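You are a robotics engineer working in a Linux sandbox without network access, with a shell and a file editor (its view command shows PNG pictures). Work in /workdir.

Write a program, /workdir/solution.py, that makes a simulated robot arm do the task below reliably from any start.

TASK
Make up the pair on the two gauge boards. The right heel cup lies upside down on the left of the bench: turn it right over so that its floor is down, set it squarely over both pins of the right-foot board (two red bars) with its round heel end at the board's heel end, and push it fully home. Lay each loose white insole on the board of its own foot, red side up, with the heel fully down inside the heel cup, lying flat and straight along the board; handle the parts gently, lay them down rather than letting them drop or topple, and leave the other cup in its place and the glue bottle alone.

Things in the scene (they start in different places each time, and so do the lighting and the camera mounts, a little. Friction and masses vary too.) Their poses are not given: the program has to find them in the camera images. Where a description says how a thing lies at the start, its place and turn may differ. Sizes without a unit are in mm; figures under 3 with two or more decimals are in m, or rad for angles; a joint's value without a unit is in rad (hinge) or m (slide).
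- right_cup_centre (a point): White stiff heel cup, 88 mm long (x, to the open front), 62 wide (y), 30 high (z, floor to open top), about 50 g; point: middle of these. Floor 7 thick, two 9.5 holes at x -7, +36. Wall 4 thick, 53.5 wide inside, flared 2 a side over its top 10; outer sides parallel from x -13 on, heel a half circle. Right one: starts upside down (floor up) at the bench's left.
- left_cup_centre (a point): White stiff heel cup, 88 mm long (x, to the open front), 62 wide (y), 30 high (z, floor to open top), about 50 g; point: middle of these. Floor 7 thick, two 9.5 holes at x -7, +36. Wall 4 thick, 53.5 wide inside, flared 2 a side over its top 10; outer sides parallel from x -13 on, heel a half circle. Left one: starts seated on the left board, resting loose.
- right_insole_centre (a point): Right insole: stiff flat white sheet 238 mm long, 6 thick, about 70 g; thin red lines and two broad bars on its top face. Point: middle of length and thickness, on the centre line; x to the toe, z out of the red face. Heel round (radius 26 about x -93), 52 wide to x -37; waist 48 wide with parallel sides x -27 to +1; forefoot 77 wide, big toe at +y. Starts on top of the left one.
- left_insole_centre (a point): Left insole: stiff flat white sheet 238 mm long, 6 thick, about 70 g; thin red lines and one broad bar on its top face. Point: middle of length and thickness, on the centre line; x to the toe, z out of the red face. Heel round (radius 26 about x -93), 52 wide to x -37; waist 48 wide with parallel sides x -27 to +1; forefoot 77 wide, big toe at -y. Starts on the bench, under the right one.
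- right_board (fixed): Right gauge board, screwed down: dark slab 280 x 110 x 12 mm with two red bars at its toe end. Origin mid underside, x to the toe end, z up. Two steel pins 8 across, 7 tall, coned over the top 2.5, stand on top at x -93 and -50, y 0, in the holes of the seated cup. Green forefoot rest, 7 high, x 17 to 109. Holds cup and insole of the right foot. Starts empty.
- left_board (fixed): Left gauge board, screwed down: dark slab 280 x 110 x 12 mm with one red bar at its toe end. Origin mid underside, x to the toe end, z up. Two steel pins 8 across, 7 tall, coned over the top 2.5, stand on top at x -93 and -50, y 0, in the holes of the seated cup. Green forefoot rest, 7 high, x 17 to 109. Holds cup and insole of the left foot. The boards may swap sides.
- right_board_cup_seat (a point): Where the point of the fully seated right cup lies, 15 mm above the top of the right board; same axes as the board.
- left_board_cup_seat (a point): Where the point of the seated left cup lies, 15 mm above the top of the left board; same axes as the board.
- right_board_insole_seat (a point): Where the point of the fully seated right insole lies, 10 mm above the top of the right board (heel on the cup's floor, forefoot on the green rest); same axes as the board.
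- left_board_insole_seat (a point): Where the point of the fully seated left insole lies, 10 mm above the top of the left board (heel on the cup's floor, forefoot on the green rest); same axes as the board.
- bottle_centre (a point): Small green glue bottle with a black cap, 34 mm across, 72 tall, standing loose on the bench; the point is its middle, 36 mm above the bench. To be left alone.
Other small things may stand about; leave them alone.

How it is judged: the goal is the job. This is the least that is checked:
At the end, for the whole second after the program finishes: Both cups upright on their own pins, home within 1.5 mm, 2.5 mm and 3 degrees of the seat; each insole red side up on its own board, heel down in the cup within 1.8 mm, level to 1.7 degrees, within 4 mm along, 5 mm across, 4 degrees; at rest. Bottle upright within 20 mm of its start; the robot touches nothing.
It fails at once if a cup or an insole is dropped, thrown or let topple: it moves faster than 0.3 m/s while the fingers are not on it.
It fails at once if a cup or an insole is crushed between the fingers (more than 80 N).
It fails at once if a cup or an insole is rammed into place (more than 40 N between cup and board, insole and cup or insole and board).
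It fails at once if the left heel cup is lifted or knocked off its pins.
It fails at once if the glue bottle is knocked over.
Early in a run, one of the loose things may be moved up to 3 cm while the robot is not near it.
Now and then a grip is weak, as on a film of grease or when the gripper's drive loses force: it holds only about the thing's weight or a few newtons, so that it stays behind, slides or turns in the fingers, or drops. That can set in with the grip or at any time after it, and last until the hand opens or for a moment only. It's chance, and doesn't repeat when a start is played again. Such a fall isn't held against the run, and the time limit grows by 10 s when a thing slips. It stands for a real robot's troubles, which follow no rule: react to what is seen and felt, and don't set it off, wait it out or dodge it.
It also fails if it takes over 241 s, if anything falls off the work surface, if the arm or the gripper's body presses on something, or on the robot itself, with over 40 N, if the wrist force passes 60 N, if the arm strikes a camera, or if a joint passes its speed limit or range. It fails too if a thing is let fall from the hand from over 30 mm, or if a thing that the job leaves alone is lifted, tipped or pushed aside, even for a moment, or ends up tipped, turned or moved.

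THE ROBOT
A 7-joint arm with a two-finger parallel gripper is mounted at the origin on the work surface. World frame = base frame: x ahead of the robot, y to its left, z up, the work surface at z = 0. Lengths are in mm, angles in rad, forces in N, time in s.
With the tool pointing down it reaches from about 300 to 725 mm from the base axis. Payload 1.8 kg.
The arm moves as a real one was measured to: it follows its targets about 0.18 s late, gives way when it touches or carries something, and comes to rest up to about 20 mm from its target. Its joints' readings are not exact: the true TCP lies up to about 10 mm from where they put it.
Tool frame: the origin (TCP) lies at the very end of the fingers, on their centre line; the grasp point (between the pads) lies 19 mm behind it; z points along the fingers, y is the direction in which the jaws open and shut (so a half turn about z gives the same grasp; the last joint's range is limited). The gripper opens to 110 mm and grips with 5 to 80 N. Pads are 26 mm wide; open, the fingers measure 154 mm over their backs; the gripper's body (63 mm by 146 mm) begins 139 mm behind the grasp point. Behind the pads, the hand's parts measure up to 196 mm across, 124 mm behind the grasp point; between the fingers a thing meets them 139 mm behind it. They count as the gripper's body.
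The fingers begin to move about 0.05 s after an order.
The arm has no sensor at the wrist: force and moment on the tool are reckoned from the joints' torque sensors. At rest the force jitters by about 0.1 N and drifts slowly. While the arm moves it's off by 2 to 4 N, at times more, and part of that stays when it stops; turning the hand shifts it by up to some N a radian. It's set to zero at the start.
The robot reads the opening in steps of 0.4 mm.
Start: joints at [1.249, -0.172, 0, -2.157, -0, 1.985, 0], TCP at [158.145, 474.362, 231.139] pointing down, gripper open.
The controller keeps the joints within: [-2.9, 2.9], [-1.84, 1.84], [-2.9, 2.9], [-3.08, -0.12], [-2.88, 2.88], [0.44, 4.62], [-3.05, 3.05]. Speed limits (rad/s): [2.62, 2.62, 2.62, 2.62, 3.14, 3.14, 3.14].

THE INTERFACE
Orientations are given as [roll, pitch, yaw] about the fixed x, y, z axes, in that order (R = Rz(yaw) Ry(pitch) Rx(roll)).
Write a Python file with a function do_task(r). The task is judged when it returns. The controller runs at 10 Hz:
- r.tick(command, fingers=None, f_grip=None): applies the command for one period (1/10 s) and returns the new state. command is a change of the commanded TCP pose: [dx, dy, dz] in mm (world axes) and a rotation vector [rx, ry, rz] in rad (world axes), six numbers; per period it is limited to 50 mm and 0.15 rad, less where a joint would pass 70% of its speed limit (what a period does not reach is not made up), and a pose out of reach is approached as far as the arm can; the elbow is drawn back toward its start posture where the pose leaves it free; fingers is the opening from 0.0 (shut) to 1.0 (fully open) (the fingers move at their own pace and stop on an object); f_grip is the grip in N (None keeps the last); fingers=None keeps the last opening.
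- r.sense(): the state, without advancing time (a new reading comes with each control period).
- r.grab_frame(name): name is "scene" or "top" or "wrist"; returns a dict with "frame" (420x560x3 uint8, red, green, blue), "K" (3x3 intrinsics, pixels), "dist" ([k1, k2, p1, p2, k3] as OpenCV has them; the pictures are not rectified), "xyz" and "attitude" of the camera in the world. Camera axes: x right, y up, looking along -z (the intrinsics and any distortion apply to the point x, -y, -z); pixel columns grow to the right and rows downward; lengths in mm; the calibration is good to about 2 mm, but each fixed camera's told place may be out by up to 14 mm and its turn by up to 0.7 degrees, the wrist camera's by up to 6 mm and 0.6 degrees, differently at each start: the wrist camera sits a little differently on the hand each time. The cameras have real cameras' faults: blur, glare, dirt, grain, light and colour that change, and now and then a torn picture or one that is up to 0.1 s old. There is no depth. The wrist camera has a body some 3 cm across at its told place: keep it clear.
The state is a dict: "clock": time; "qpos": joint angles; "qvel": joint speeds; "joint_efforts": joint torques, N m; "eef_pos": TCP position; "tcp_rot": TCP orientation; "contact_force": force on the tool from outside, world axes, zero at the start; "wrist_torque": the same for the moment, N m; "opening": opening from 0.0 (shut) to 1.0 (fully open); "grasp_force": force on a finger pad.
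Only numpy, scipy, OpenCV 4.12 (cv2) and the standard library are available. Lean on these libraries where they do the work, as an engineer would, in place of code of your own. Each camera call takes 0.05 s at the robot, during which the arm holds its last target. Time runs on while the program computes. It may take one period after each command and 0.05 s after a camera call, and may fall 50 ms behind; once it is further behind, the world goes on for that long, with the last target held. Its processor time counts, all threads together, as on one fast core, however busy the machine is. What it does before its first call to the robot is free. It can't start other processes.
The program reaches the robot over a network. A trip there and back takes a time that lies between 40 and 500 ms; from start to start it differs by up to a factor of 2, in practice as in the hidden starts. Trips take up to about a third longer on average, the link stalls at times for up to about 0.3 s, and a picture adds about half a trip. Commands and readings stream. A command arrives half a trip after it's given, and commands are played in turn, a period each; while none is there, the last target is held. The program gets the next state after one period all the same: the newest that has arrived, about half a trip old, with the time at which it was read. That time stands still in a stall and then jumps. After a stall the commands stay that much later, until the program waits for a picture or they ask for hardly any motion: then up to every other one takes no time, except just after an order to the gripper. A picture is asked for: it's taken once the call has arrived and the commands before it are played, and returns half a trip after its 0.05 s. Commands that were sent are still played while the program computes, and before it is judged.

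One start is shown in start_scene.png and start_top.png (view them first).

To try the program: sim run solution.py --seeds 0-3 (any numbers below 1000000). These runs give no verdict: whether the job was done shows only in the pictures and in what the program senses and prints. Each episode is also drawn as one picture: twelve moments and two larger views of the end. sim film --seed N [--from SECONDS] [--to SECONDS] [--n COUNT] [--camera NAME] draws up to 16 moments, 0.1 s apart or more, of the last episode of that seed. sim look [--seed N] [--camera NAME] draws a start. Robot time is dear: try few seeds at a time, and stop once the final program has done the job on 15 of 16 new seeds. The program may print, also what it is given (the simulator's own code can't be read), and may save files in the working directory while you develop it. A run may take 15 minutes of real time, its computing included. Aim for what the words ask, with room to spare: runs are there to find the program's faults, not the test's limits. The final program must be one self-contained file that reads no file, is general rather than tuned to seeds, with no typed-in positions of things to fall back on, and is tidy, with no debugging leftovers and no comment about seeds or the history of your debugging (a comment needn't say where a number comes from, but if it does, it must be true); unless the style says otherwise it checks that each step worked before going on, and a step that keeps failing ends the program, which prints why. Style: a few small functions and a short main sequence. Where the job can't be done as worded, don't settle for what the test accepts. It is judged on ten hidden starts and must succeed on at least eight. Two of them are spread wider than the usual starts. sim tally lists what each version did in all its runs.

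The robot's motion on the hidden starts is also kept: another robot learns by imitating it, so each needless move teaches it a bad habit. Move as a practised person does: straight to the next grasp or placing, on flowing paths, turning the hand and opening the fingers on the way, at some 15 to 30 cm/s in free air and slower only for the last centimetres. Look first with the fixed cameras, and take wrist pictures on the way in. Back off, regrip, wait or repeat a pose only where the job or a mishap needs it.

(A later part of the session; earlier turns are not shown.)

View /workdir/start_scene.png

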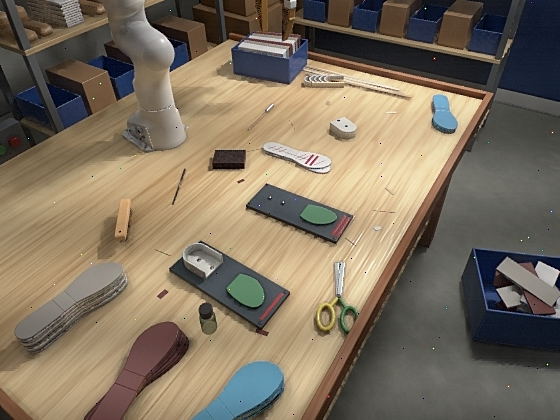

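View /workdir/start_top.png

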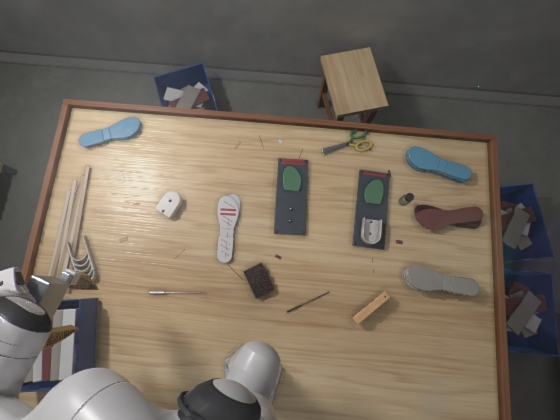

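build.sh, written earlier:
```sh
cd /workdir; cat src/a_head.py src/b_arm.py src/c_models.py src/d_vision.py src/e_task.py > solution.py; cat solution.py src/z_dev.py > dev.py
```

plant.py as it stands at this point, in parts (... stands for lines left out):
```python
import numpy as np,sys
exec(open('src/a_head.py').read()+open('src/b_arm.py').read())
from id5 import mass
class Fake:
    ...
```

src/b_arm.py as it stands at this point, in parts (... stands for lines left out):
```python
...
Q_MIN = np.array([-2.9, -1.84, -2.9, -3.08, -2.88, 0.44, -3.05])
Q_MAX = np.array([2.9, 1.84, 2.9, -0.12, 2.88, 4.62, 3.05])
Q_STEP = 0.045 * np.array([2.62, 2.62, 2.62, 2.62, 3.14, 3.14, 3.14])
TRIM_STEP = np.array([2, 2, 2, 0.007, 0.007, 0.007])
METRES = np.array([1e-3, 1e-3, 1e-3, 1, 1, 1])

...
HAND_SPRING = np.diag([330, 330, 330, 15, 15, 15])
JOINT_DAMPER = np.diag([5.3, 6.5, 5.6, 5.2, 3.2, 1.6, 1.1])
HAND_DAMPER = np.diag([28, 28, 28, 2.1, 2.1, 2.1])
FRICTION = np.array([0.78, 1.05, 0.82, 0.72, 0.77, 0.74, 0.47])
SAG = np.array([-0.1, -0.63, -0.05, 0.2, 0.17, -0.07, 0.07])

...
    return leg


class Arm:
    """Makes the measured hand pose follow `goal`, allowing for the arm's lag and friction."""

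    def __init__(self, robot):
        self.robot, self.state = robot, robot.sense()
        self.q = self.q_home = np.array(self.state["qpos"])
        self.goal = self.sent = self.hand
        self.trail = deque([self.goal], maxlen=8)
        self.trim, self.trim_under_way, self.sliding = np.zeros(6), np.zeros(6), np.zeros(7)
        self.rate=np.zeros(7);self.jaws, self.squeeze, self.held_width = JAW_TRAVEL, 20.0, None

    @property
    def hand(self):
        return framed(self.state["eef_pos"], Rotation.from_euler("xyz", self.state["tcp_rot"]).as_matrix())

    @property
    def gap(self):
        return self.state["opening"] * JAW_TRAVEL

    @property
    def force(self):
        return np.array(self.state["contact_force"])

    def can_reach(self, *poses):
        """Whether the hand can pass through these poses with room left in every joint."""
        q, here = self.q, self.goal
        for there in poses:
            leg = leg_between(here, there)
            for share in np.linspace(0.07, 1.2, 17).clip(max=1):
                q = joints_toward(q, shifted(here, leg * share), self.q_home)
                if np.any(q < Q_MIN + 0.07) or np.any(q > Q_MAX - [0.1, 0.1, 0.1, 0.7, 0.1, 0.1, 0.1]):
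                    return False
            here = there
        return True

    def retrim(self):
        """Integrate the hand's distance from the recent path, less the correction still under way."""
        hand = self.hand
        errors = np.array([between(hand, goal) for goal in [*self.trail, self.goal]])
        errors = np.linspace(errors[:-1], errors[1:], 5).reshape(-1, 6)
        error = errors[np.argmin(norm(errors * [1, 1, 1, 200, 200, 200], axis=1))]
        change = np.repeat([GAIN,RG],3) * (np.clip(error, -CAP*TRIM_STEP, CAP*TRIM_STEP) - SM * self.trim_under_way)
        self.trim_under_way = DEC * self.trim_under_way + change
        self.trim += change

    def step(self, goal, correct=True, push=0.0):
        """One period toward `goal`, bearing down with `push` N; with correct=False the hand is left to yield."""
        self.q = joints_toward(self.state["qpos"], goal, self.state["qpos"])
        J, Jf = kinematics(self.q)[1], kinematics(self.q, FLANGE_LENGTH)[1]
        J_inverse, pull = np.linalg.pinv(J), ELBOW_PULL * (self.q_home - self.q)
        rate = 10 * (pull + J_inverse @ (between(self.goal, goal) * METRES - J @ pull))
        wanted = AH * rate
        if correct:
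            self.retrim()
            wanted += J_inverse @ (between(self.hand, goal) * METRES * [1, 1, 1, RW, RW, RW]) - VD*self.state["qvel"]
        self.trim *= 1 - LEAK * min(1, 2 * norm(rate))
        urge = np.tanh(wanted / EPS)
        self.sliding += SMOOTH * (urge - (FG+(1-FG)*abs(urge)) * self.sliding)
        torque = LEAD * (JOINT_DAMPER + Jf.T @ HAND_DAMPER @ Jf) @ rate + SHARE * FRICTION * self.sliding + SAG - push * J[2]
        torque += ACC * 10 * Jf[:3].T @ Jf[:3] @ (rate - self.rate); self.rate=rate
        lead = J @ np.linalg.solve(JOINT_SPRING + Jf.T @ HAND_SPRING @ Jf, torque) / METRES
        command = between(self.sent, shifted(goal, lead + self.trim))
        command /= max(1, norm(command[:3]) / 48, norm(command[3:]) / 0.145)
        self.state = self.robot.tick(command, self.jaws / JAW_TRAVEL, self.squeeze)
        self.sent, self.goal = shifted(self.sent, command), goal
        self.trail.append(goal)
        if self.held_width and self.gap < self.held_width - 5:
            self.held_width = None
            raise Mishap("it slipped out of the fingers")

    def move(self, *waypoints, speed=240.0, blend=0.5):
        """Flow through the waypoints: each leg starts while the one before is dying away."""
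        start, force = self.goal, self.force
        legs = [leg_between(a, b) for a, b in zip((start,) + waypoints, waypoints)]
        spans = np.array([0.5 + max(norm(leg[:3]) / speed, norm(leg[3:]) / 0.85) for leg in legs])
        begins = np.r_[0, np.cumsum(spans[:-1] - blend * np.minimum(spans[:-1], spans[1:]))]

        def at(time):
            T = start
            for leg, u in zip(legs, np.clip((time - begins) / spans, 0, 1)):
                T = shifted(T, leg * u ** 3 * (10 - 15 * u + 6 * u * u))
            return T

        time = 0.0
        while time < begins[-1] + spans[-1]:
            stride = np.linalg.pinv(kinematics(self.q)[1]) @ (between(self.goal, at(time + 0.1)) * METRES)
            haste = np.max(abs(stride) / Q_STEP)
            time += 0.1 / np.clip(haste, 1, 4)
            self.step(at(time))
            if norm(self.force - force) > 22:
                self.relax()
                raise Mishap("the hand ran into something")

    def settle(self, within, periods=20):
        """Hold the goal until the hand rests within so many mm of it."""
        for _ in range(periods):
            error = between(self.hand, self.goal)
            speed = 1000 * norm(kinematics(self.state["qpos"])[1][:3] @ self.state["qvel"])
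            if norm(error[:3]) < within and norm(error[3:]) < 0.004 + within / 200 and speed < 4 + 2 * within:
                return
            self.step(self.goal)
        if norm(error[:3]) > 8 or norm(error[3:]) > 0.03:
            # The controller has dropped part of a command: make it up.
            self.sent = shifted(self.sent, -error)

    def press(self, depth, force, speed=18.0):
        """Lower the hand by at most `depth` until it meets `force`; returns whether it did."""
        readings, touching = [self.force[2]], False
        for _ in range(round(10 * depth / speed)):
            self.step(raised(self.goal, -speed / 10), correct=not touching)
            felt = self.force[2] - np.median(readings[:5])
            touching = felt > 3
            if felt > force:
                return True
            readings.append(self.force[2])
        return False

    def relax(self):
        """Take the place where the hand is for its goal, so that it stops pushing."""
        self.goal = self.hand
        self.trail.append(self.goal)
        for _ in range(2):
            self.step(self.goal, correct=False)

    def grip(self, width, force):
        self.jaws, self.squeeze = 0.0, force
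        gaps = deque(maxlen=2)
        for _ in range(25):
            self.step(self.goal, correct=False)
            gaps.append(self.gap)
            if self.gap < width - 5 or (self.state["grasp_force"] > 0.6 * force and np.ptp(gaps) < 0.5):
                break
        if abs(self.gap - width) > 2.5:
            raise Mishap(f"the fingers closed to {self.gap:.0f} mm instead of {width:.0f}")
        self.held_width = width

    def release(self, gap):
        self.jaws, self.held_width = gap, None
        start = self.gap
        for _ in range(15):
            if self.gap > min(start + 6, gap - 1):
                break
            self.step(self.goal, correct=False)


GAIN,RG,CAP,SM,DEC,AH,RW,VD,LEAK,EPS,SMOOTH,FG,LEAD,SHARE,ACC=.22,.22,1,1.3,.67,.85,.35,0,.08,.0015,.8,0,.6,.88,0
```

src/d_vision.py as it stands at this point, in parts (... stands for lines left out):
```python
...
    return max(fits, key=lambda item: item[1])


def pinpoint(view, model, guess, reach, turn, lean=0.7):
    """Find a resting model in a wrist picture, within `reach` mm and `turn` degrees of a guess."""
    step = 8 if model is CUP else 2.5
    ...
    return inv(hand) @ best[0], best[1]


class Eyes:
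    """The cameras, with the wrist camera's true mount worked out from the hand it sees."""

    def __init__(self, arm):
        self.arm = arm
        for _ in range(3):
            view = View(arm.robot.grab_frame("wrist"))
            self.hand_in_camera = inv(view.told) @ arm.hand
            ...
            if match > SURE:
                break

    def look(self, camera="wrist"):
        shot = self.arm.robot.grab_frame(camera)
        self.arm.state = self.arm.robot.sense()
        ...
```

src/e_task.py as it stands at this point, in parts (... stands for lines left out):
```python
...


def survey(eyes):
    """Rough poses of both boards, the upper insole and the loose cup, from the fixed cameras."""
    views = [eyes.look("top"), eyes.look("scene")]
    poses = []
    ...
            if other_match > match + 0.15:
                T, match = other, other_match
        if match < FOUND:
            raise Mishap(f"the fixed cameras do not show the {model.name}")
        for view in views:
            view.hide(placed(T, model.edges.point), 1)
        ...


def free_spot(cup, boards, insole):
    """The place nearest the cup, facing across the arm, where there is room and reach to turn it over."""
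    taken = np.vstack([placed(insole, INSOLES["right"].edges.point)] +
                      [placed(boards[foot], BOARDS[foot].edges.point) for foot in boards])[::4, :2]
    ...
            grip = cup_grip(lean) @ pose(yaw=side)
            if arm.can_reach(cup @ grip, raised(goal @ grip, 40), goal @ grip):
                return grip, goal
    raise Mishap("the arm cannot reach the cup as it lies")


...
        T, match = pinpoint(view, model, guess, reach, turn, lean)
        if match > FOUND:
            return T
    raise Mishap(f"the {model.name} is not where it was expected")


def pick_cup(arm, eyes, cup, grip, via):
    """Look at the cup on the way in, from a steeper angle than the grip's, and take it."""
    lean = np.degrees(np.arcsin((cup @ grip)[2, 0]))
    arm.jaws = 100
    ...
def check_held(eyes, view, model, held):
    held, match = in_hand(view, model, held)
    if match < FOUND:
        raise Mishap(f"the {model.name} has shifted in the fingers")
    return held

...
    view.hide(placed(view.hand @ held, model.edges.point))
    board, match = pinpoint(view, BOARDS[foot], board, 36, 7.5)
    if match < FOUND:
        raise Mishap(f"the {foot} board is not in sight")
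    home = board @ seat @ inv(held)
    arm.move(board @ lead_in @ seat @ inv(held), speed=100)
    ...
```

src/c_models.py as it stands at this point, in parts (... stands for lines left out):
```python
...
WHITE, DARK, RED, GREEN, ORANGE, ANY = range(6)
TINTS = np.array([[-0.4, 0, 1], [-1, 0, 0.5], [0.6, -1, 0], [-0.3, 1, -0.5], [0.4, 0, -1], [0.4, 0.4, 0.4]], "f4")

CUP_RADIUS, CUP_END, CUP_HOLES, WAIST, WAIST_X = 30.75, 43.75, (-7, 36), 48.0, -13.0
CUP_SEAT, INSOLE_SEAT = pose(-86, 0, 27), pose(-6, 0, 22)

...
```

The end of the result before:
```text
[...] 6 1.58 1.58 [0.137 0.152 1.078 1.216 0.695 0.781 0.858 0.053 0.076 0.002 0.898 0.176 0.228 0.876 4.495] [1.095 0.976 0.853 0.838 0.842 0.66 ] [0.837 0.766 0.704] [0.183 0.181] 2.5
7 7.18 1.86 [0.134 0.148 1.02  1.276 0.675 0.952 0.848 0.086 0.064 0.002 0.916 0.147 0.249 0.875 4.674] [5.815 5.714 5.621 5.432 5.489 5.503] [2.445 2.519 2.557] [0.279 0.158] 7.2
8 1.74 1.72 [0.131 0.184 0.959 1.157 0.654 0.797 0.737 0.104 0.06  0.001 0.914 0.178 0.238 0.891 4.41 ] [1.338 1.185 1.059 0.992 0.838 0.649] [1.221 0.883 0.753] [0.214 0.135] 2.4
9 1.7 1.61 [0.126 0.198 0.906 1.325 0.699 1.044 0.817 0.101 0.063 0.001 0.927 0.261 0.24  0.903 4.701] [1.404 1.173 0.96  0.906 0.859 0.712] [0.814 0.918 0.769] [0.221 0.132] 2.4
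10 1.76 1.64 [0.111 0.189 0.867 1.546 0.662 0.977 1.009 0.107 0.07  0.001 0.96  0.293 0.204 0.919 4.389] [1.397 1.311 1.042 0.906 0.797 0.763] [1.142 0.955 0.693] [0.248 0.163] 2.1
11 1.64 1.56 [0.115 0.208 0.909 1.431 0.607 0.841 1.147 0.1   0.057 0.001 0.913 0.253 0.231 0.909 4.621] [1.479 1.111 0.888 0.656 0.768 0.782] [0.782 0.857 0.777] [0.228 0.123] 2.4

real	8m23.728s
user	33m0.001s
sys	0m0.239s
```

```bash
cd /workdir; python3 - <<'E'
s=open('src/b_arm.py').read()
s=s[:s.index('class Arm')]+'''class Arm:
    """Makes the measured hand pose follow `goal`, allowing for the arm's lag and friction."""

    def __init__(self, robot):
        self.robot, self.state = robot, robot.sense()
        self.q = self.q_home = np.array(self.state["qpos"])
        self.goal = self.sent = self.hand
        self.trail = deque([self.goal], maxlen=8)
        self.trim, self.trim_under_way = np.zeros(6), np.zeros(6)
        self.rate, self.sliding = np.zeros(7), np.zeros(7)
        self.jaws, self.squeeze = JAW_TRAVEL, 20.0
        self.gripped_gap = self.gripped_at = None

    @property
    def hand(self):
        return framed(self.state["eef_pos"], Rotation.from_euler("xyz", self.state["tcp_rot"]).as_matrix())

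    @property
    def gap(self):
        return self.state["opening"] * JAW_TRAVEL

    @property
    def force(self):
        return np.array(self.state["contact_force"])

    @property
    def velocity(self):
        return 1000 * kinematics(self.state["qpos"])[1][:3] @ self.state["qvel"]

    def can_reach(self, *poses):
        """Whether the hand can pass through these poses with room left in every joint."""
        q, here = self.q, self.goal
        for there in poses:
            leg = leg_between(here, there)
            for share in np.linspace(0.07, 1.2, 17).clip(max=1):
                q = joints_toward(q, shifted(here, leg * share), self.q_home)
                if np.any(q < Q_MIN + 0.07) or np.any(q > Q_MAX - [0.1, 0.1, 0.1, 0.7, 0.1, 0.1, 0.1]):
                    return False
            here = there
        return True

    def retrim(self):
        """Integrate the hand's distance from the recent path, less the correction still under way."""
        hand = self.hand
        errors = np.array([between(hand, goal) for goal in [*self.trail, self.goal]])
        errors = np.linspace(errors[:-1], errors[1:], 5).reshape(-1, 6)
        error = errors[np.argmin(norm(errors * [1, 1, 1, 200, 200, 200], axis=1))]
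        change = TRIM_GAIN * (np.clip(error, -TRIM_STEP, TRIM_STEP) - 1.4 * self.trim_under_way)
        self.trim_under_way = 0.64 * self.trim_under_way + change
        self.trim += change

    def lead(self, goal, correct, push):
        """How far the target must lead `goal` for the arm's springs to supply the torques needed."""
        J, Jf = kinematics(self.q)[1], kinematics(self.q, FLANGE_LENGTH)[1]
        J_inverse, pull = np.linalg.pinv(J), ELBOW_PULL * (self.q_home - self.q)
        rate = 10 * (pull + J_inverse @ (between(self.goal, goal) * METRES - J @ pull))
        way = 0.9 * rate + correct * (J_inverse @ (between(self.hand, goal) * METRES) - 0.1 * self.state["qvel"])
        urge = np.tanh(way / 0.0012)
        self.sliding += 0.93 * (urge - (0.26 + 0.74 * abs(urge)) * self.sliding)
        torque = (SAG + 0.9 * FRICTION * self.sliding + 0.25 * (JOINT_DAMPER + Jf.T @ HAND_DAMPER @ Jf) @ rate
                  + HAND_MASS * 10 * Jf[:3].T @ Jf[:3] @ (rate - self.rate) - push * J[2])
        self.rate = rate
        return J @ np.linalg.solve(JOINT_SPRING + Jf.T @ HAND_SPRING @ Jf, torque) / METRES

    def step(self, goal, correct=True, push=0.0):
        """One period toward `goal`, bearing down with `push` N; with correct=False the hand is left to yield."""
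        self.q = joints_toward(self.state["qpos"], goal, self.state["qpos"])
        if correct:
            self.retrim()
        self.trim *= 1 - 0.06 * min(1, 2 * norm(self.rate))
        command = between(self.sent, shifted(goal, self.lead(goal, correct, push) + self.trim))
        command /= max(1, norm(command[:3]) / 48, norm(command[3:]) / 0.145)
        self.state = self.robot.tick(command, self.jaws / JAW_TRAVEL, self.squeeze)
        self.sent, self.goal = shifted(self.sent, command), goal
        self.trail.append(goal)
        if self.gripped_gap and self.gap < self.gripped_gap - 5:
            raise Mishap("it slipped in the fingers")

    def move(self, *waypoints, speed=240.0):
        """Flow through the waypoints: each leg starts while the one before is dying away."""
        start, force = self.goal, self.force
        legs = [leg_between(a, b) for a, b in zip((start,) + waypoints, waypoints)]
        spans = np.array([0.5 + max(norm(leg[:3]) / speed, norm(leg[3:]) / 0.85) for leg in legs])
        begins = np.r_[0, np.cumsum(spans[:-1] - 0.6 * np.minimum(spans[:-1], spans[1:]))]

        def at(time):
            T = start
            for leg, u in zip(legs, np.clip((time - begins) / spans, 0, 1)):
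                T = shifted(T, leg * u ** 3 * (10 - 15 * u + 6 * u * u))
            return T

        time = 0.0
        while time < begins[-1] + spans[-1]:
            stride = np.linalg.pinv(kinematics(self.q)[1]) @ (between(self.goal, at(time + 0.1)) * METRES)
            time += 0.1 / np.clip(np.max(abs(stride) / Q_STEP), 1, 4)
            self.step(at(time))
            if norm(self.force - force) > 22:
                self.relax()
                raise Mishap("the hand ran into something")

    def settle(self, within, periods=20):
        """Hold the goal until the hand rests within so many mm of it."""
        for _ in range(periods):
            error = between(self.hand, self.goal)
            if norm(error[:3]) < within and norm(error[3:]) < 0.004 + within / 200 and norm(self.velocity) < 4 + within:
                return
            self.step(self.goal)
        if norm(self.velocity) < 10 and (norm(error[:3]) > 10 or norm(error[3:]) > 0.04):
            # The controller has dropped part of a command: make it up.
            self.sent = shifted(self.sent, -error)

    def touch(self, depth, speed=15.0):
        """Lower the hand by at most `depth` until it feels a support."""
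        readings = deque([self.force[2]], maxlen=12)
        for _ in range(round(10 * depth / speed)):
            self.step(raised(self.goal, -speed / 10))
            if self.force[2] - np.median(readings) > 2.8 and self.velocity[2] > -speed / 2:
                return
            readings.append(self.force[2])
        raise Mishap("the hand met no support")

    def press(self, force):
        """Bear straight down with `force` until the hand stops sinking."""
        for period in range(25):
            self.goal = raised(self.goal, self.hand[2, 3] - self.goal[2, 3])
            self.step(self.goal, correct=False, push=min(force, 6 + 3 * period))
            if period > 4 + force / 6 and self.velocity[2] > -1.5:
                return

    def relax(self):
        """Take the place where the hand is for its goal, so that it stops pushing."""
        self.goal, self.rate = self.hand, np.zeros(7)
        self.trail.append(self.goal)
        for _ in range(2):
            self.step(self.goal, correct=False)

    def grip(self, width, force):
        self.squeeze, self.gripped_at = force, self.goal
        gaps = deque(maxlen=2)
        for _ in range(25):
            self.jaws = self.jaws - 7 if self.jaws > width else 0.0
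            self.step(self.goal, correct=False)
            gaps.append(self.gap)
            if self.gap < width - 8 or (self.state["grasp_force"] > 0.7 * force and np.ptp(gaps) < 0.5):
                break
        if not -7 < self.gap - width < 2:
            raise Mishap(f"the fingers closed to {self.gap:.0f} mm on a part {width:.0f} wide")
        self.gripped_gap = self.gap

    def release(self, gap):
        self.jaws, self.gripped_gap, self.gripped_at = gap, None, None
        clear = min(self.gap + 8, gap - 1)
        for _ in range(15):
            if self.gap > clear:
                break
            self.step(self.goal, correct=False)


'''
s=s.replace("TRIM_STEP = np.array([2, 2, 2, 0.007, 0.007, 0.007])","TRIM_GAIN, TRIM_STEP = np.repeat([0.13, 0.2], 3), np.repeat([2, 0.007], 3)")
s=s.replace("FRICTION = np.array","HAND_MASS = 4.5\nFRICTION = np.array")
open('src/b_arm.py','w').write(s)

s=open('src/d_vision.py').read()
a=s.index('def pinpoint');b=s.index('class Eyes')
s=s[:a]+'''def pinpoint(view, model, guess, reach, turn):
    """Find a resting model in a wrist picture, within `reach` mm and `turn` degrees of a guess."""
    step = 6 if model is CUP else 2.5
    poses = [shifted(guess, np.r_[0, 0, 0, 0, 0, np.radians(yaw)])
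             for yaw in step * np.arange(-round(turn / step), round(turn / step) + 1)]
    fits = [fit(view, model, T, T, [8, 8, 6, 0.7, 0.7, min(turn, 6)], reaches=(6, 3, 2))
            for _, T in search(view, model, poses, grid(reach, 3, (-6, 0, 6)), 2.0)[:2]]
    return max(fits, key=lambda item: item[1])


def in_hand(view, model, held):
    """Where the held model is in the hand; it is most free to slide on the pads and to turn about the jaws' axis."""
    hand, axes = view.hand, view.hand[:3, :3]
    best = fit(view, model, hand @ held, hand @ held, [3, 1, 2, 2, 2, 2], axes, (6, 3, 2))
    if best[1] < SURE:
        slides = grid(18, 2)[:, [0, 2, 1]] @ axes.T
        turned = [hand @ pose(pitch=angle) @ held for angle in range(-48, 49, 4)]
        fits = [fit(view, model, T, T, [5, 1, 5, 2, 4, 2], axes) for _, T in search(view, model, turned, slides)[:3]]
        best = max(fits + [(best[0], best[1] + 0.05)], key=lambda item: item[1])
    return inv(hand) @ best[0], best[1]


'''+s[b:]
s=s.replace("""        self.arm = arm
""","""        self.arm, self.touched = arm, False
""").replace('''    def look(self''','''    def correct_depth(self, error):
        """Allow for a touch that showed things to lie `error` mm higher than they were seen."""
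        self.mount = self.hand_in_camera @ pose(z=-error) @ inv(self.hand_in_camera) @ self.mount
        self.touched = True

    def look(self''')
open('src/d_vision.py','w').write(s)
E
sed -i 's/= 30.75, 43.75,/= 31.0, 44.0,/' src/c_models.py
cat > src/e_task.py <<'E'
# ---------------------------------------------------------------- the job

UPRIGHT, ON_END, OVER = pose(z=15), pose(z=CUP_END, pitch=90), pose(z=15, pitch=180)
INSOLE_GRIP = hand_at(WAIST_X, 0, -1.5)
BENCH = np.array([place for place in grid(800, 7) if place[0] > 280 and 360 < norm(place) < 780])
CARRY_HEIGHT, TRIES = 85.0, 4

# In board axes: the seat, and the offsets from it for the picture and for the start of the slow descent.
Seating = namedtuple("Seating", "seat hover lead_in force")
CUP_SEATING = Seating(CUP_SEAT, pose(12, 0, 35), pose(z=14), 12)
INSOLE_SEATING = Seating(INSOLE_SEAT, pose(15, 0, 52), pose(1, 0, 29), 5)


def cup_grip(lean):
    """The hand on the cup's parallel sides, in cup axes, its fingertips clear of what the cup rests on."""
    x, z = (20, -1) if lean > 100 else (14, 0) if lean > 35 else (6, -3)
    return hand_at(x, 0, z, 0, lean)


def lying(cup):
    return max((UPRIGHT, ON_END, OVER), key=lambda rest: rest[2, :3] @ cup[2, :3])


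def backed(hand, distance):
    return hand @ pose(z=-distance)


def at_height(hand, z):
    return raised(hand, max(0, z - hand[2, 3]))


def survey(eyes):
    """Rough poses of both boards, the upper insole and the loose cup, from the fixed cameras."""
    for _ in range(TRIES):
        views, poses = [eyes.look("top"), eyes.look("scene")], []
        for model, rest in ((BOARDS["left"], pose()), (BOARDS["right"], pose()),
                            (INSOLES["right"], pose(z=9)), (CUP, OVER)):
            T, match = spot(views[0], model, [rest], BENCH)
            if match < SURE:
                T, match = max((T, match + 0.1), spot(views[1], model, [rest], BENCH), key=lambda item: item[1])
            if match < SURE:
                break
            for view in views:
                view.hide(placed(T, model.edges.point), 1)
            poses.append(T)
        else:
            return dict(left=poses[0], right=poses[1]), poses[2], poses[3]
    raise Mishap(f"the fixed cameras do not show the {model.name}")


def sight(eyes, model, guess, reach, turn):
    """The model's pose from a wrist picture that shows it near the guess."""
    for _ in range(2):
        T, match = pinpoint(eyes.look(), model, guess, reach, turn)
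        if match > FOUND:
            return T
    raise Mishap(f"the {model.name} is not where it was expected")


def take(arm, part, grip, width, force):
    """Close the fingers; returns the part's pose in the hand, given that the jaws centre it."""
    miss = (inv(arm.hand) @ part @ grip)[:3, 3]
    arm.grip(width, force)
    return pose(miss[0], 0, miss[2]) @ inv(grip)


def check_grip(view, model, held, goal, floor):
    """The part's pose in the hand as the picture shows it, if it can still be laid at `goal` like that."""
    held, match = in_hand(view, model, held)
    hand = goal @ inv(held)
    fingertips = placed(hand, [(-PAD, 0, 0), (PAD, 0, 0)])[:, 2].min()
    if match < FOUND or fingertips < floor or hand[2, 2] > -0.45:
        raise Mishap(f"the {model.name} has shifted in the fingers")
    return held


def free_spot(cup, boards, insole):
    """The place nearest the cup, facing across the arm, where there is room and reach to turn it over."""
    taken = np.vstack([placed(insole, INSOLES["right"].edges.point)] +
                      [placed(boards[foot], BOARDS[foot].edges.point) for foot in boards])[::4, :2]
    places = grid(450, 15)[:, :2] + cup[:2, 3]
    radii = norm(places, axis=1)
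    camera = places + 215 * places[:, ::-1] * [1, -1] / radii[:, None]
    room = norm(places[:, None] - taken, axis=2).min(axis=1)
    good = ((abs(radii - 535) < 55) & (room > 75) & (places[:, 1] > insole[1, 3])
            & (norm(camera - (boards["left"] @ CUP_SEAT)[:2, 3], axis=1) > 110))
    place = places[np.argmin(norm(places - cup[:2, 3], axis=1) + 1000 * ~good)]
    return pose(*place, yaw=heading(place) - 90)


def plan_cup(arm, cup, seat, stand):
    """A grip on the cup and the pose to bring it to: its seat if the arm can, else a step nearer to that."""
    if lying(cup) is OVER:
        options = [(lean, stand @ ON_END) for lean in (135, 150, 120)]
    elif lying(cup) is UPRIGHT:
        options = [(0, seat), (0, stand @ UPRIGHT)]
    elif norm(between(cup, stand @ ON_END) * [1, 1, 0, 0, 0, 100]) < 45:
        options = [(lean, seat) for lean in (30, 25, 20)] + [(45, stand @ UPRIGHT)]
    else:
        options = [(90, stand @ ON_END)]
    for lean, goal in options:
        for side in (0,) if goal is seat else (0, 180):
            grip = cup_grip(lean) @ pose(yaw=side)
            if arm.can_reach(cup @ grip, raised(goal @ grip, 40), goal @ grip):
                return grip, goal
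    raise Mishap("the arm cannot reach the cup as it lies")


def pick_cup(arm, eyes, cup, grip, just_placed):
    """Look at the cup on the way in, from a steeper angle than the grip's, and take it."""
    lean = np.degrees(np.arcsin((cup @ grip)[2, 0]))
    steeper = at_height(backed(cup @ grip, 45), cup[2, 3] + 60) @ pose(pitch=np.clip(-lean, -18, 18))
    arm.jaws = 100
    arm.move(*[at_height(backed(arm.goal, 40), 105)] * just_placed, steeper)
    arm.settle(6, 6)
    cup = sight(eyes, CUP, cup, *((24, 1) if just_placed else (54, 18)))
    arm.move(backed(cup @ grip, 35), cup @ grip, speed=140)
    arm.jaws = 80
    arm.settle(2.0)
    return take(arm, cup, grip, 2 * CUP_RADIUS, 35)


def set_down(arm, eyes, held, goal):
    """Turn the held cup on the way and stand it on the bench; returns where it stands."""
    hand = goal @ inv(held)
    arm.move(raised(arm.goal, 55), raised(hand, 55), raised(hand, 22))
    arm.settle(8, 3)
    held = check_grip(eyes.look(), CUP, held, goal, 1)
    arm.move(raised(goal @ inv(held), 10))
    arm.touch(35)
    arm.relax()
    cup = arm.hand @ held
    arm.release(100)
    return shifted(goal, between(goal, cup) * [1, 1, 1, 0, 0, 1])


def pick_insole(arm, eyes, model, insole):
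    """Look at the insole on the way in and take it by the waist, with the fingertips just above its underside."""
    arm.jaws = 80
    arm.move(at_height(arm.goal, CARRY_HEIGHT), raised(insole @ pose(12) @ INSOLE_GRIP, 62))
    arm.settle(6, 6)
    insole = sight(eyes, model, insole, 48, 20)
    if eyes.touched:
        arm.move(raised(insole @ INSOLE_GRIP, 18), insole @ INSOLE_GRIP, speed=140)
    else:
        # Pictures give the height too roughly to part two thin sheets: feel for the bench beside them.
        arm.move(raised(insole @ INSOLE_GRIP, 18), raised(insole @ INSOLE_GRIP, 3), speed=140)
        arm.touch(28)
        above_bench = arm.hand[2, 3] - (insole[2, 3] - 9)
        error = above_bench - 6 * (above_bench > 3.5)
        note("touch", above_bench, arm.force)
        eyes.correct_depth(error)
        insole = raised(insole, error)
        arm.relax()
        arm.move(insole @ INSOLE_GRIP)
    arm.jaws = 66
    arm.settle(0.9)
    return take(arm, insole, INSOLE_GRIP, WAIST, 35), insole


def line_up(arm, eyes, model, held, boards, foot, seating):
    """Measure the held part and its board in one picture; returns the part's pose in the hand."""
    arm.settle(4, 8)
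    for _ in range(2):
        view = eyes.look()
        held = check_grip(view, model, held, boards[foot] @ seating.seat, boards[foot][2, 3] + 12)
        view.hide(placed(view.hand @ held, model.edges.point))
        board, match = pinpoint(view, BOARDS[foot], boards[foot], 36, 7.5)
        if match > FOUND:
            boards[foot] = board
            return held
    raise Mishap(f"the {foot} board is not in sight")


def is_seated(model, part, board):
    off = between(CUP_SEAT if model is CUP else INSOLE_SEAT, inv(board) @ part)
    note("off seat", off)
    return bool(np.all(abs(off) < ([2.5, 2.5, 4] if model is CUP else [3.5, 3.5, 4]) + [0.045] * 3))


def seat_part(arm, eyes, model, held, boards, foot):
    """Carry the held part over its board, lower it into its seat, press it home and let go."""
    seating = CUP_SEATING if model is CUP else INSOLE_SEATING

    def hand_for(offset):
        return boards[foot] @ offset @ seating.seat @ inv(held)

    arm.move(at_height(raised(arm.goal, 55), CARRY_HEIGHT), at_height(hand_for(seating.hover), CARRY_HEIGHT),
             hand_for(seating.hover))
    for _ in range(TRIES):
        held = line_up(arm, eyes, model, held, boards, foot, seating)
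        arm.move(hand_for(seating.lead_in), speed=100)
        arm.settle(1.2, 12)
        arm.touch(seating.lead_in[2, 3] + 25, 15 if model is CUP else 22)
        note("touched", between(hand_for(pose()), arm.hand), arm.force)
        arm.press(seating.force)
        arm.relax()
        note("pressed", between(hand_for(pose()), arm.hand), arm.force)
        if is_seated(model, arm.hand @ held, boards[foot]):
            break
        print(f"The {model.name} stopped short of its seat; lifting it to line it up again.")
        arm.move(raised(arm.goal, 25), hand_for(seating.hover), speed=100)
    else:
        raise Mishap(f"the {model.name} does not go into its seat")
    arm.release(arm.gap + 20)
    for _ in range(2):
        part, match = check_fit(eyes.look(), model, arm.hand @ held, arm.hand @ held, [3, 3, 3, 2, 2, 2])
        if match > FOUND and is_seated(model, part, boards[foot]):
            return
    raise Mishap(f"the {model.name} does not lie in its seat")

check_fit=fit

def put_back(arm):
    """Lay whatever is still in the fingers where it was taken, in a grip soft enough to let it turn flat."""
    arm.gripped_gap = None
    for _ in range(3):
        arm.step(arm.goal)
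    if arm.gripped_at is not None and arm.gap > 5 and norm(between(arm.hand, arm.gripped_at)[:3]) > 6:
        arm.move(at_height(arm.goal, CARRY_HEIGHT), at_height(raised(arm.gripped_at, 50), CARRY_HEIGHT), speed=150)
        arm.squeeze = 12
        arm.move(raised(arm.gripped_at, 20), speed=60)
        arm.touch(45)
        arm.press(5)
        arm.relax()
    if arm.gap > 5:
        arm.release(min(arm.gap + 20, JAW_TRAVEL))
    arm.gripped_at = None


def find_again(arm, eyes, model, boards):
    """Rise over the place of a mishap and find the part, however it has come to lie."""
    x, y = arm.hand[:2, 3] * np.clip(norm(arm.hand[:2, 3]), 420, 640) / norm(arm.hand[:2, 3])
    arm.move(at_height(arm.goal, 120))
    arm.jaws = JAW_TRAVEL
    arm.move(hand_at(x, y, 170, heading([x, y])))
    arm.settle(6, 6)
    rests = [UPRIGHT, ON_END, OVER] if model is CUP else [pose(z=3)]
    for camera in ("wrist", "scene", "top", "wrist"):
        view = eyes.look(camera)
        if model is CUP:
            view.hide(placed(boards["left"] @ CUP_SEAT, CUP.edges.point))
        places = grid(250, 5) + [x, y, 0] if camera == "wrist" else BENCH
        T, match = spot(view, model, [raised(rest, z) for rest in rests for z in (2, 16)], places, loose=True)
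        if match > 0.5:
            return T
    raise Mishap(f"the {model.name} is nowhere to be seen in a pose that the hand can take")


def persist(step, arm, eyes, model, part, boards):
    """Run step(part's pose); after a mishap, find the part again and start over."""
    for tries_left in range(TRIES, -1, -1):
        try:
            return step(part)
        except Mishap as mishap:
            print(f"Mishap with the {model.name}: {mishap}.")
            put_back(arm)
            if not tries_left:
                raise
            part = find_again(arm, eyes, model, boards)


def fit_cup(arm, eyes, cup, boards, insole):
    """Bring the loose cup onto its pins, standing it on its open end on the way if it lies upside down."""
    stand, rough = free_spot(cup, boards, insole), boards["right"]
    for regrips in range(TRIES):
        seat = boards["right"] @ CUP_SEAT
        grip, goal = plan_cup(arm, cup, seat, stand)
        held = pick_cup(arm, eyes, cup, grip, regrips > 0)
        if goal is seat:
            seat_part(arm, eyes, CUP, held, boards, "right")
            boards["left"] = boards["right"] @ inv(rough) @ boards["left"]
            return
        cup = set_down(arm, eyes, held, goal)
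    raise Mishap("the arm cannot bring the cup to its seat")


def fit_insole(arm, eyes, insole, boards, foot):
    """Lay an insole on its board; returns where it was taken from."""
    held, insole = pick_insole(arm, eyes, INSOLES[foot], insole)
    seat_part(arm, eyes, INSOLES[foot], held, boards, foot)
    return insole


def do_task(r):
    arm = Arm(r)
    try:
        eyes = Eyes(arm)
        boards, stack, cup = survey(eyes)
        persist(lambda T: fit_cup(arm, eyes, T, boards, stack), arm, eyes, CUP, cup, boards)
        for foot, insole in (("right", stack), ("left", raised(stack, -6))):
            persist(lambda T: fit_insole(arm, eyes, T, boards, foot), arm, eyes, INSOLES[foot], insole, boards)
        print("Both cups and insoles are in place.")
    except Mishap as mishap:
        print(f"Giving up: {mishap}.")
    arm.move(at_height(arm.goal, CARRY_HEIGHT))
    arm.settle(8, 5)
E
sh build.sh; sim run dev.py --seeds 1-2
```

```text
seed 1: ran (138.47 s, 4.97 s of it while the program computed)
  peaks (forces smoothed over 0.04 s; joint_speed as a share of its limit): {'wrist_N': 19.5, 'joint_speed': 0.58}
  printed:
      0.6 #0 spot left board [ 461.41 -190.44   -2.87    0.35    0.29    6.13] 0.91
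      0.6 #0 spot right board [546.44  16.89  -1.17  -0.02   0.12  -1.16] 0.81
      0.6 #0 spot right insole [560.19 232.46   9.07   0.04  -0.14  30.99] 0.69
      0.6 #0 spot heel cup [ 513.68  378.45   15.28 -179.96   -0.02   91.13] 0.74
      5.9 #39 pinpoint heel cup [531.46 359.17  19.46 179.97   0.3   90.24] 0.88
      7.4 #54 settle 2.0 n=3 [-0.01 -0.15 -1.08 -0.21 -0.1   0.1 ]
      8.0 #60 grip 59.57 35.0 [ 0.49 -0.1  -0.22 -0.1  -0.12  0.13] [-3.99  1.88  1.5 ]
     11.6 #94 in_hand heel cup [3.14 0.57 0.3  0.27 0.3  0.55] 0.77
     16.9 #144 pinpoint heel cup [ 478.85  327.59   38.62 -155.94   89.55  148.36] 0.56
     19.3 #168 settle 2.0 n=11 [ 1.84 -0.65 -0.25  0.08 -0.07  0.13]
     19.9 #174 grip 59.92 34.98 [ 1.03 -0.71 -0.14 -0.01 -0.07  0.12] [-2.58 -0.85 -0.59]
     23.8 #211 in_hand heel cup [-1.64  0.14 -5.47  0.37  2.97  0.99] 0.94
     23.8 #211 pinpoint right board [567.75  -1.25   4.02   0.87  -0.92  -2.15] 0.93
     25.4 #226 settle 1.2 n=6 [-0.51  0.18 -0.44  0.13  0.02 -0.13]
     26.6 #238 touched [-0.78  0.39  1.53  0.26 -0.04 -0.4 ] [-5.79 -0.44  1.77]
     27.6 #248 pressed [-2.35  0.26  0.21  0.43 -0.26 -0.54] [-1.46 -0.22  7.53]
     27.6 #248 off seat [-2.38  0.22  0.2   0.43 -0.25 -0.54]
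     28.2 #251 check_fit heel cup [479.22   0.75  32.37   0.41  -1.16  -2.95] 0.99
     28.2 #251 off seat [-2.07 -0.88  2.79 -0.47 -0.24 -0.79]
     30.9 #276 pinpoint right insole [579.95 214.69  13.05   0.08  -0.35  29.48] 0.92
     32.8 #294 touch 0.15 [-3.82 -0.39  6.25]
     35.6 #322 settle 0.9 n=20 [ 0.93  0.46 -3.9   0.05  0.01 -0.  ]
     36.2 #328 grip 44.85 35.02 [ 2.07 -0.17 -1.24  0.13 -0.19 -0.05] [-2.57 -0.13 -0.89]
     39.4 #356 in_hand right insole [ 0.44 -0.72  0.41 -0.48 -0.48 -1.05] 0.88
     39.4 #356 pinpoint right board [566.95  -5.29   2.6    0.84  -1.    -2.52] 0.77
     41.5 #376 settle 1.2 n=12 [-0.6   0.22 -2.41  0.06 -0.06 -0.  ]
     43.1 #392 touched [ 0.94 -0.23  2.05  0.03 -0.07  0.  ] [-5.15  0.43  3.14]
     43.9 #400 pressed [ 1.86 -0.29  1.93  0.07 -0.27 -0.05] [-4.45  1.43  5.57]
     43.9 #400 off seat [ 1.88 -0.2   1.96  0.08 -0.27 -0.04]
     44.4 #403 check_fit right insole [562.48  -5.58  26.25   0.92  -0.4   -2.65] 0.82
     44.4 #403 off seat [ 1.97 -0.13  1.73  0.09  0.6  -0.14]
     46.9 #425 pinpoint left insole [583.49 213.11  -5.04  -0.21  -0.31  18.23] 0.5
    Mishap with the left insole: the hand ran into something.
     51.2 #465 spot left insole [584.89 213.24 -14.87  -1.18   2.55  18.22] 0.63
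     54.0 #482 pinpoint left insole [580.73 214.25 -10.44  -1.17   2.07  18.38] 0.47
    Mishap with the left insole: the hand ran into something.
     58.1 #520 spot left insole [584.76 213.39 -14.78  -0.85   2.41  18.29] 0.63
     61.0 #538 pinpoint left insole [580.78 214.29 -10.26  -0.87   2.    18.38] 0.46
     64.2 #569 settle 0.9 n=20 [ 3.93  3.57 14.56  0.28 -0.44  0.11]
     64.9 #576 grip 45.2 39.33 [ 3.71  3.47 14.07  0.27 -0.4   0.1 ] [-2.27  1.3  19.42]
     68.9 #613 in_hand left insole [-0.17  0.21 -0.98 -0.07 -1.53  0.27] 0.49
     68.9 #613 pinpoint left board [ 477.94 -217.78    2.54    1.05   -0.95    4.82] 0.61
     71.0 #633 settle 1.2 n=12 [ 2.36  0.25  0.28 -0.05 -0.24 -0.02]
     73.4 #657 touched [  1.79   0.14 -13.57   0.03  -0.1   -0.08] [-4.9   1.33  6.21]
     74.2 #665 pressed [  1.98   0.15 -13.69  -0.03  -0.14  -0.07] [-4.23  2.34  7.51]
     74.2 #665 off seat [  1.79  -0.29 -13.7   -0.04  -0.13  -0.07]
    The left insole stopped short of its seat; lifting it to line it up again.
     76.1 #681 in_hand left insole [ 0.14  0.27 -2.65 -1.35 -1.28  0.1 ] 0.47
     76.1 #681 pinpoint left board [ 477.46 -217.89    2.72    0.91   -0.94    4.78] 0.8
     77.8 #697 settle 1.2 n=8 [ 0.34 -0.61 -0.94  0.04  0.05  0.01]
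     79.9 #718 touched [ 0.92  0.19 -9.67  0.05  0.03 -0.05] [-3.81  0.98  2.36]
     80.7 #726 pressed [  1.23   0.12 -10.43   0.02  -0.06  -0.09] [-3.53  2.31  6.08]
     80.7 #726 off seat [  1.07  -0.16 -10.44   0.02  -0.06  -0.08]
    The left insole stopped short of its seat; lifting it to line it up again.
     82.5 #741 in_hand left insole [ 0.    0.08 -0.82 -0.92 -0.12 -0.03] 0.48
     82.5 #741 pinpoint left board [ 477.32 -217.96    2.98    0.66   -0.75    4.81] 0.77
     84.6 #761 settle 1.2 n=12 [-0.57 -0.73 -0.99  0.05  0.12 -0.04]
     86.8 #783 touched [ 0.94  0.18 -9.5   0.06  0.03 -0.04] [-4.37  0.52  5.03]
     87.6 #791 pressed [ 1.88  0.13 -9.71 -0.02 -0.18 -0.11] [-4.6   0.82  7.06]
     87.6 #791 off seat [ 1.79 -0.17 -9.7  -0.04 -0.18 -0.1 ]
    The left insole stopped short of its seat; lifting it to line it up again.
     89.5 #807 in_hand left insole [-0.    0.03 -0.51 -0.21  0.15  0.02] 0.49
     89.5 #807 pinpoint left board [ 481.22 -217.64    2.81    0.57   -0.81    4.76] 0.62
     91.2 #822 settle 1.2 n=7 [ 0.22 -0.46 -0.99  0.09  0.09 -0.12]
     93.2 #843 touched [ 0.73 -0.01 -8.8   0.06 -0.01 -0.07] [-3.88  1.33  5.64]
     94.0 #851 pressed [ 1.25  0.05 -8.94  0.03 -0.13 -0.11] [-3.71  1.21  7.06]
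     94.0 #851 off seat [ 1.14 -0.16 -8.94  0.01 -0.14 -0.11]
    The left insole stopped short of its seat; lifting it to line it up again.
    Mishap with the left insole: the left insole does not go into its seat.
    105.6 #964 spot left insole [580.21 210.39 -15.27  -1.22   2.41  18.  ] 0.63
    108.1 #979 pinpoint left insole [576.55 211.49 -10.6   -1.22   2.07  18.15] 0.5
    111.2 #1010 settle 0.9 n=20 [ 3.3   3.6  13.84  0.21 -0.27  0.1 ]
    112.0 #1017 grip 42.75 36.84 [ 3.1   3.61 12.8   0.27 -0.35  0.08] [-2.91  1.07 17.06]
    115.9 #1054 in_hand left insole [-0.17  0.3  -1.65 -1.05 -2.16  0.33] 0.51
    115.9 #1054 pinpoint left board [ 477.92 -217.77    2.64    0.54   -0.71    4.84] 0.67
    118.1 #1075 settle 1.2 n=12 [ 3.25 -0.33  0.39 -0.08 -0.2   0.07]
    120.5 #1099 touched [  1.72  -0.   -13.76   0.    -0.04  -0.08] [-4.61  0.81  4.25]
    121.3 #1107 pressed [  2.34  -0.06 -14.26  -0.11  -0.23  -0.  ] [-3.4   1.9   6.65]
    121.3 #1107 off seat [  2.19  -0.41 -14.25  -0.13  -0.22   0.  ]
    The left insole stopped short of its seat; lifting it to line it up again.
    123.4 #1124 in_hand left insole [-0.01  0.19 -2.68 -0.48  1.42  0.14] 0.51
    123.4 #1124 pinpoint left board [ 481.65 -217.58    3.22    0.54   -0.68    4.84] 0.67
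    125.5 #1144 settle 1.2 n=12 [ 0.49 -0.65 -0.83  0.    0.07 -0.07]
    127.7 #1166 touched [  1.36   0.08 -11.66   0.01  -0.03  -0.06] [-3.84  1.35  3.41]
    128.5 #1174 pressed [  1.68   0.05 -12.04  -0.04  -0.15  -0.09] [-2.92  1.77  5.52]
    128.5 #1174 off seat [  1.56  -0.22 -12.04  -0.05  -0.15  -0.08]
    The left insole stopped short of its seat; lifting it to line it up again.
    130.3 #1189 in_hand left insole [  8.     0.5  -14.55   1.68   2.21   0.08] 0.75
    130.3 #1189 pinpoint left board [ 476.96 -217.98    2.59    0.15   -0.76    4.82] 0.65
    132.4 #1209 settle 1.2 n=10 [ 0.43 -1.02 -0.42 -0.03 -0.01 -0.11]
    134.0 #1225 touched [ 1.1  -0.9   2.04 -0.06 -0.08 -0.02] [-3.59  0.97  3.49]
    134.8 #1233 pressed [ 1.51 -0.98  1.67 -0.12 -0.19  0.  ] [-3.96  1.19  5.22]
    134.8 #1233 off seat [ 1.43 -1.08  1.71 -0.13 -0.18  0.  ]
    135.6 #1237 check_fit left insole [ 472.39 -219.66   26.39   -1.85   -0.41    4.58] 0.69
    135.6 #1237 off seat [ 1.63 -1.23  1.86 -2.    0.36 -0.23]
    Both cups and insoles are in place.
    rec 6509
seed 2: ran (66.37 s, 1.62 s of it while the program computed)
  peaks (forces smoothed over 0.04 s; joint_speed as a share of its limit): {'wrist_N': 14.09, 'joint_speed': 0.54}
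  printed:
      0.7 #0 spot left board [653.07  -5.67   2.36  -0.35  -1.01  -5.77] 0.88
      0.7 #0 spot right board [ 572.89 -223.36    2.77   -0.03   -0.89   -5.99] 0.86
      0.7 #0 spot right insole [599.55 245.08  10.21   0.06  -0.31  -4.55] 0.81
      0.7 #0 spot heel cup [559.92 362.97  15.01 179.75  -0.07 152.41] 0.8
      5.1 #29 pinpoint heel cup [568.75 366.01  18.76 179.87   0.92 150.81] 0.87
      8.0 #58 settle 2.0 n=17 [ 1.2   0.48 -1.34  0.02 -0.01  0.04]
      8.6 #64 grip 59.57 35.02 [ 0.73  0.14 -1.07 -0.03 -0.01  0.06] [-0.98 -1.26 -0.37]
     12.2 #97 in_hand heel cup [0.6  0.42 0.57 0.31 0.86 0.71] 0.61
     17.7 #148 pinpoint heel cup [ 474.    337.15   44.22  -47.81   89.39 -102.18] 0.82
     19.8 #169 settle 2.0 n=9 [ 1.84  0.13 -0.4   0.08  0.01  0.15]
     20.5 #176 grip 59.57 35.0 [ 0.99 -0.27 -0.53 -0.04  0.01  0.09] [-1.49 -0.53 -1.44]
     24.7 #215 in_hand heel cup [ 0.25 -0.05  2.08 -0.79  0.36  0.09] 0.87
     24.7 #215 pinpoint right board [ 564.04 -231.      3.41    0.05   -0.25   -7.56] 0.85
     26.0 #227 settle 1.2 n=4 [ 0.25 -0.69 -0.18  0.03 -0.04 -0.2 ]
     27.4 #241 touched [-0.39 -0.84  1.08 -0.1  -0.25 -0.08] [-4.29 -1.17  2.97]
     28.4 #251 pressed [-0.57 -1.02  0.65 -0.47 -0.18  0.64] [-3.31 -0.85 13.72]
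     28.4 #251 off seat [-0.43 -1.15  0.63 -0.44 -0.24  0.64]
     29.1 #255 check_fit heel cup [ 478.12 -220.86   30.6    -0.17   -0.18   -6.97] 0.91
     29.1 #255 off seat [-0.39 -1.23  0.56 -0.22  0.07  0.59]
     33.1 #291 pinpoint right insole [593.52 240.    12.64   0.12  -0.68  -5.77] 0.92
     35.2 #311 touch 0.46 [-3.02 -1.97  4.79]
     37.8 #337 settle 0.9 n=18 [ 0.03  0.42 -0.44  0.05 -0.05 -0.02]
     38.6 #345 grip 44.85 35.0 [-0.13  0.6  -0.53  0.07 -0.02 -0.  ] [-1.23 -1.47  0.82]
     42.4 #379 in_hand right insole [-0.7  -0.73 -0.83  0.92  0.06  0.14] 0.92
     42.4 #379 pinpoint right board [ 566.42 -232.38    1.66    0.     -0.29   -7.59] 0.95
     44.4 #399 settle 1.2 n=12 [ 0.85 -0.09 -1.01  0.04 -0.04  0.03]
     46.0 #415 touched [ 0.36  0.4   2.91  0.04 -0.   -0.01] [-1.65 -0.61  3.55]
     46.8 #423 pressed [ 0.63  0.4   2.75  0.1  -0.09 -0.02] [-2.04 -0.64  7.26]
     46.8 #423 off seat [ 0.59  0.47  2.77  0.11 -0.08 -0.03]
     47.5 #427 check_fit right insole [ 561.11 -231.19   26.57    0.75   -0.33   -7.63] 0.82
     47.5 #427 off seat [ 0.71  0.48  2.94  0.75 -0.04 -0.03]
     50.9 #458 pinpoint left insole [584.55 230.53  -5.73   0.03  -0.7   -1.89] 0.47
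     54.2 #490 settle 0.9 n=20 [ 3.37 -0.87 10.9   0.04 -0.29 -0.07]
     54.9 #497 grip 45.2 36.88 [ 2.8   1.46 10.82  0.08 -0.34  0.13] [-0.24 -2.87 12.76]
     58.2 #527 in_hand left insole [  8.06   0.69 -13.39   0.32  -0.23   0.14] 0.78
     58.2 #527 pinpoint left board [647.44 -12.35   3.24  -0.24  -0.71  -7.15] 0.93
     60.4 #548 settle 1.2 n=11 [ 0.52 -0.42  0.83  0.06  0.09 -0.17]
     62.0 #564 touched [ 0.48 -0.14  2.12  0.02 -0.01  0.07] [-1.28 -0.76  2.8 ]
     62.9 #573 pressed [ 0.97 -0.11  2.03  0.08 -0.11  0.07] [-1.21 -0.55  5.01]
     62.9 #573 off seat [ 1.    0.01  2.05  0.09 -0.1   0.06]
     63.5 #576 check_fit left insole [642.25 -11.57  27.42  -0.54  -0.94  -7.  ] 0.7
     63.5 #576 off seat [ 1.05  0.03  2.24 -0.29 -0.23  0.15]
    Both cups and insoles are in place.
    rec 5109
seed 1 drawn, picture: /workdir/pics/film_21_1.png
seed 2 drawn, picture: /workdir/pics/film_21_2.png
2 run
```

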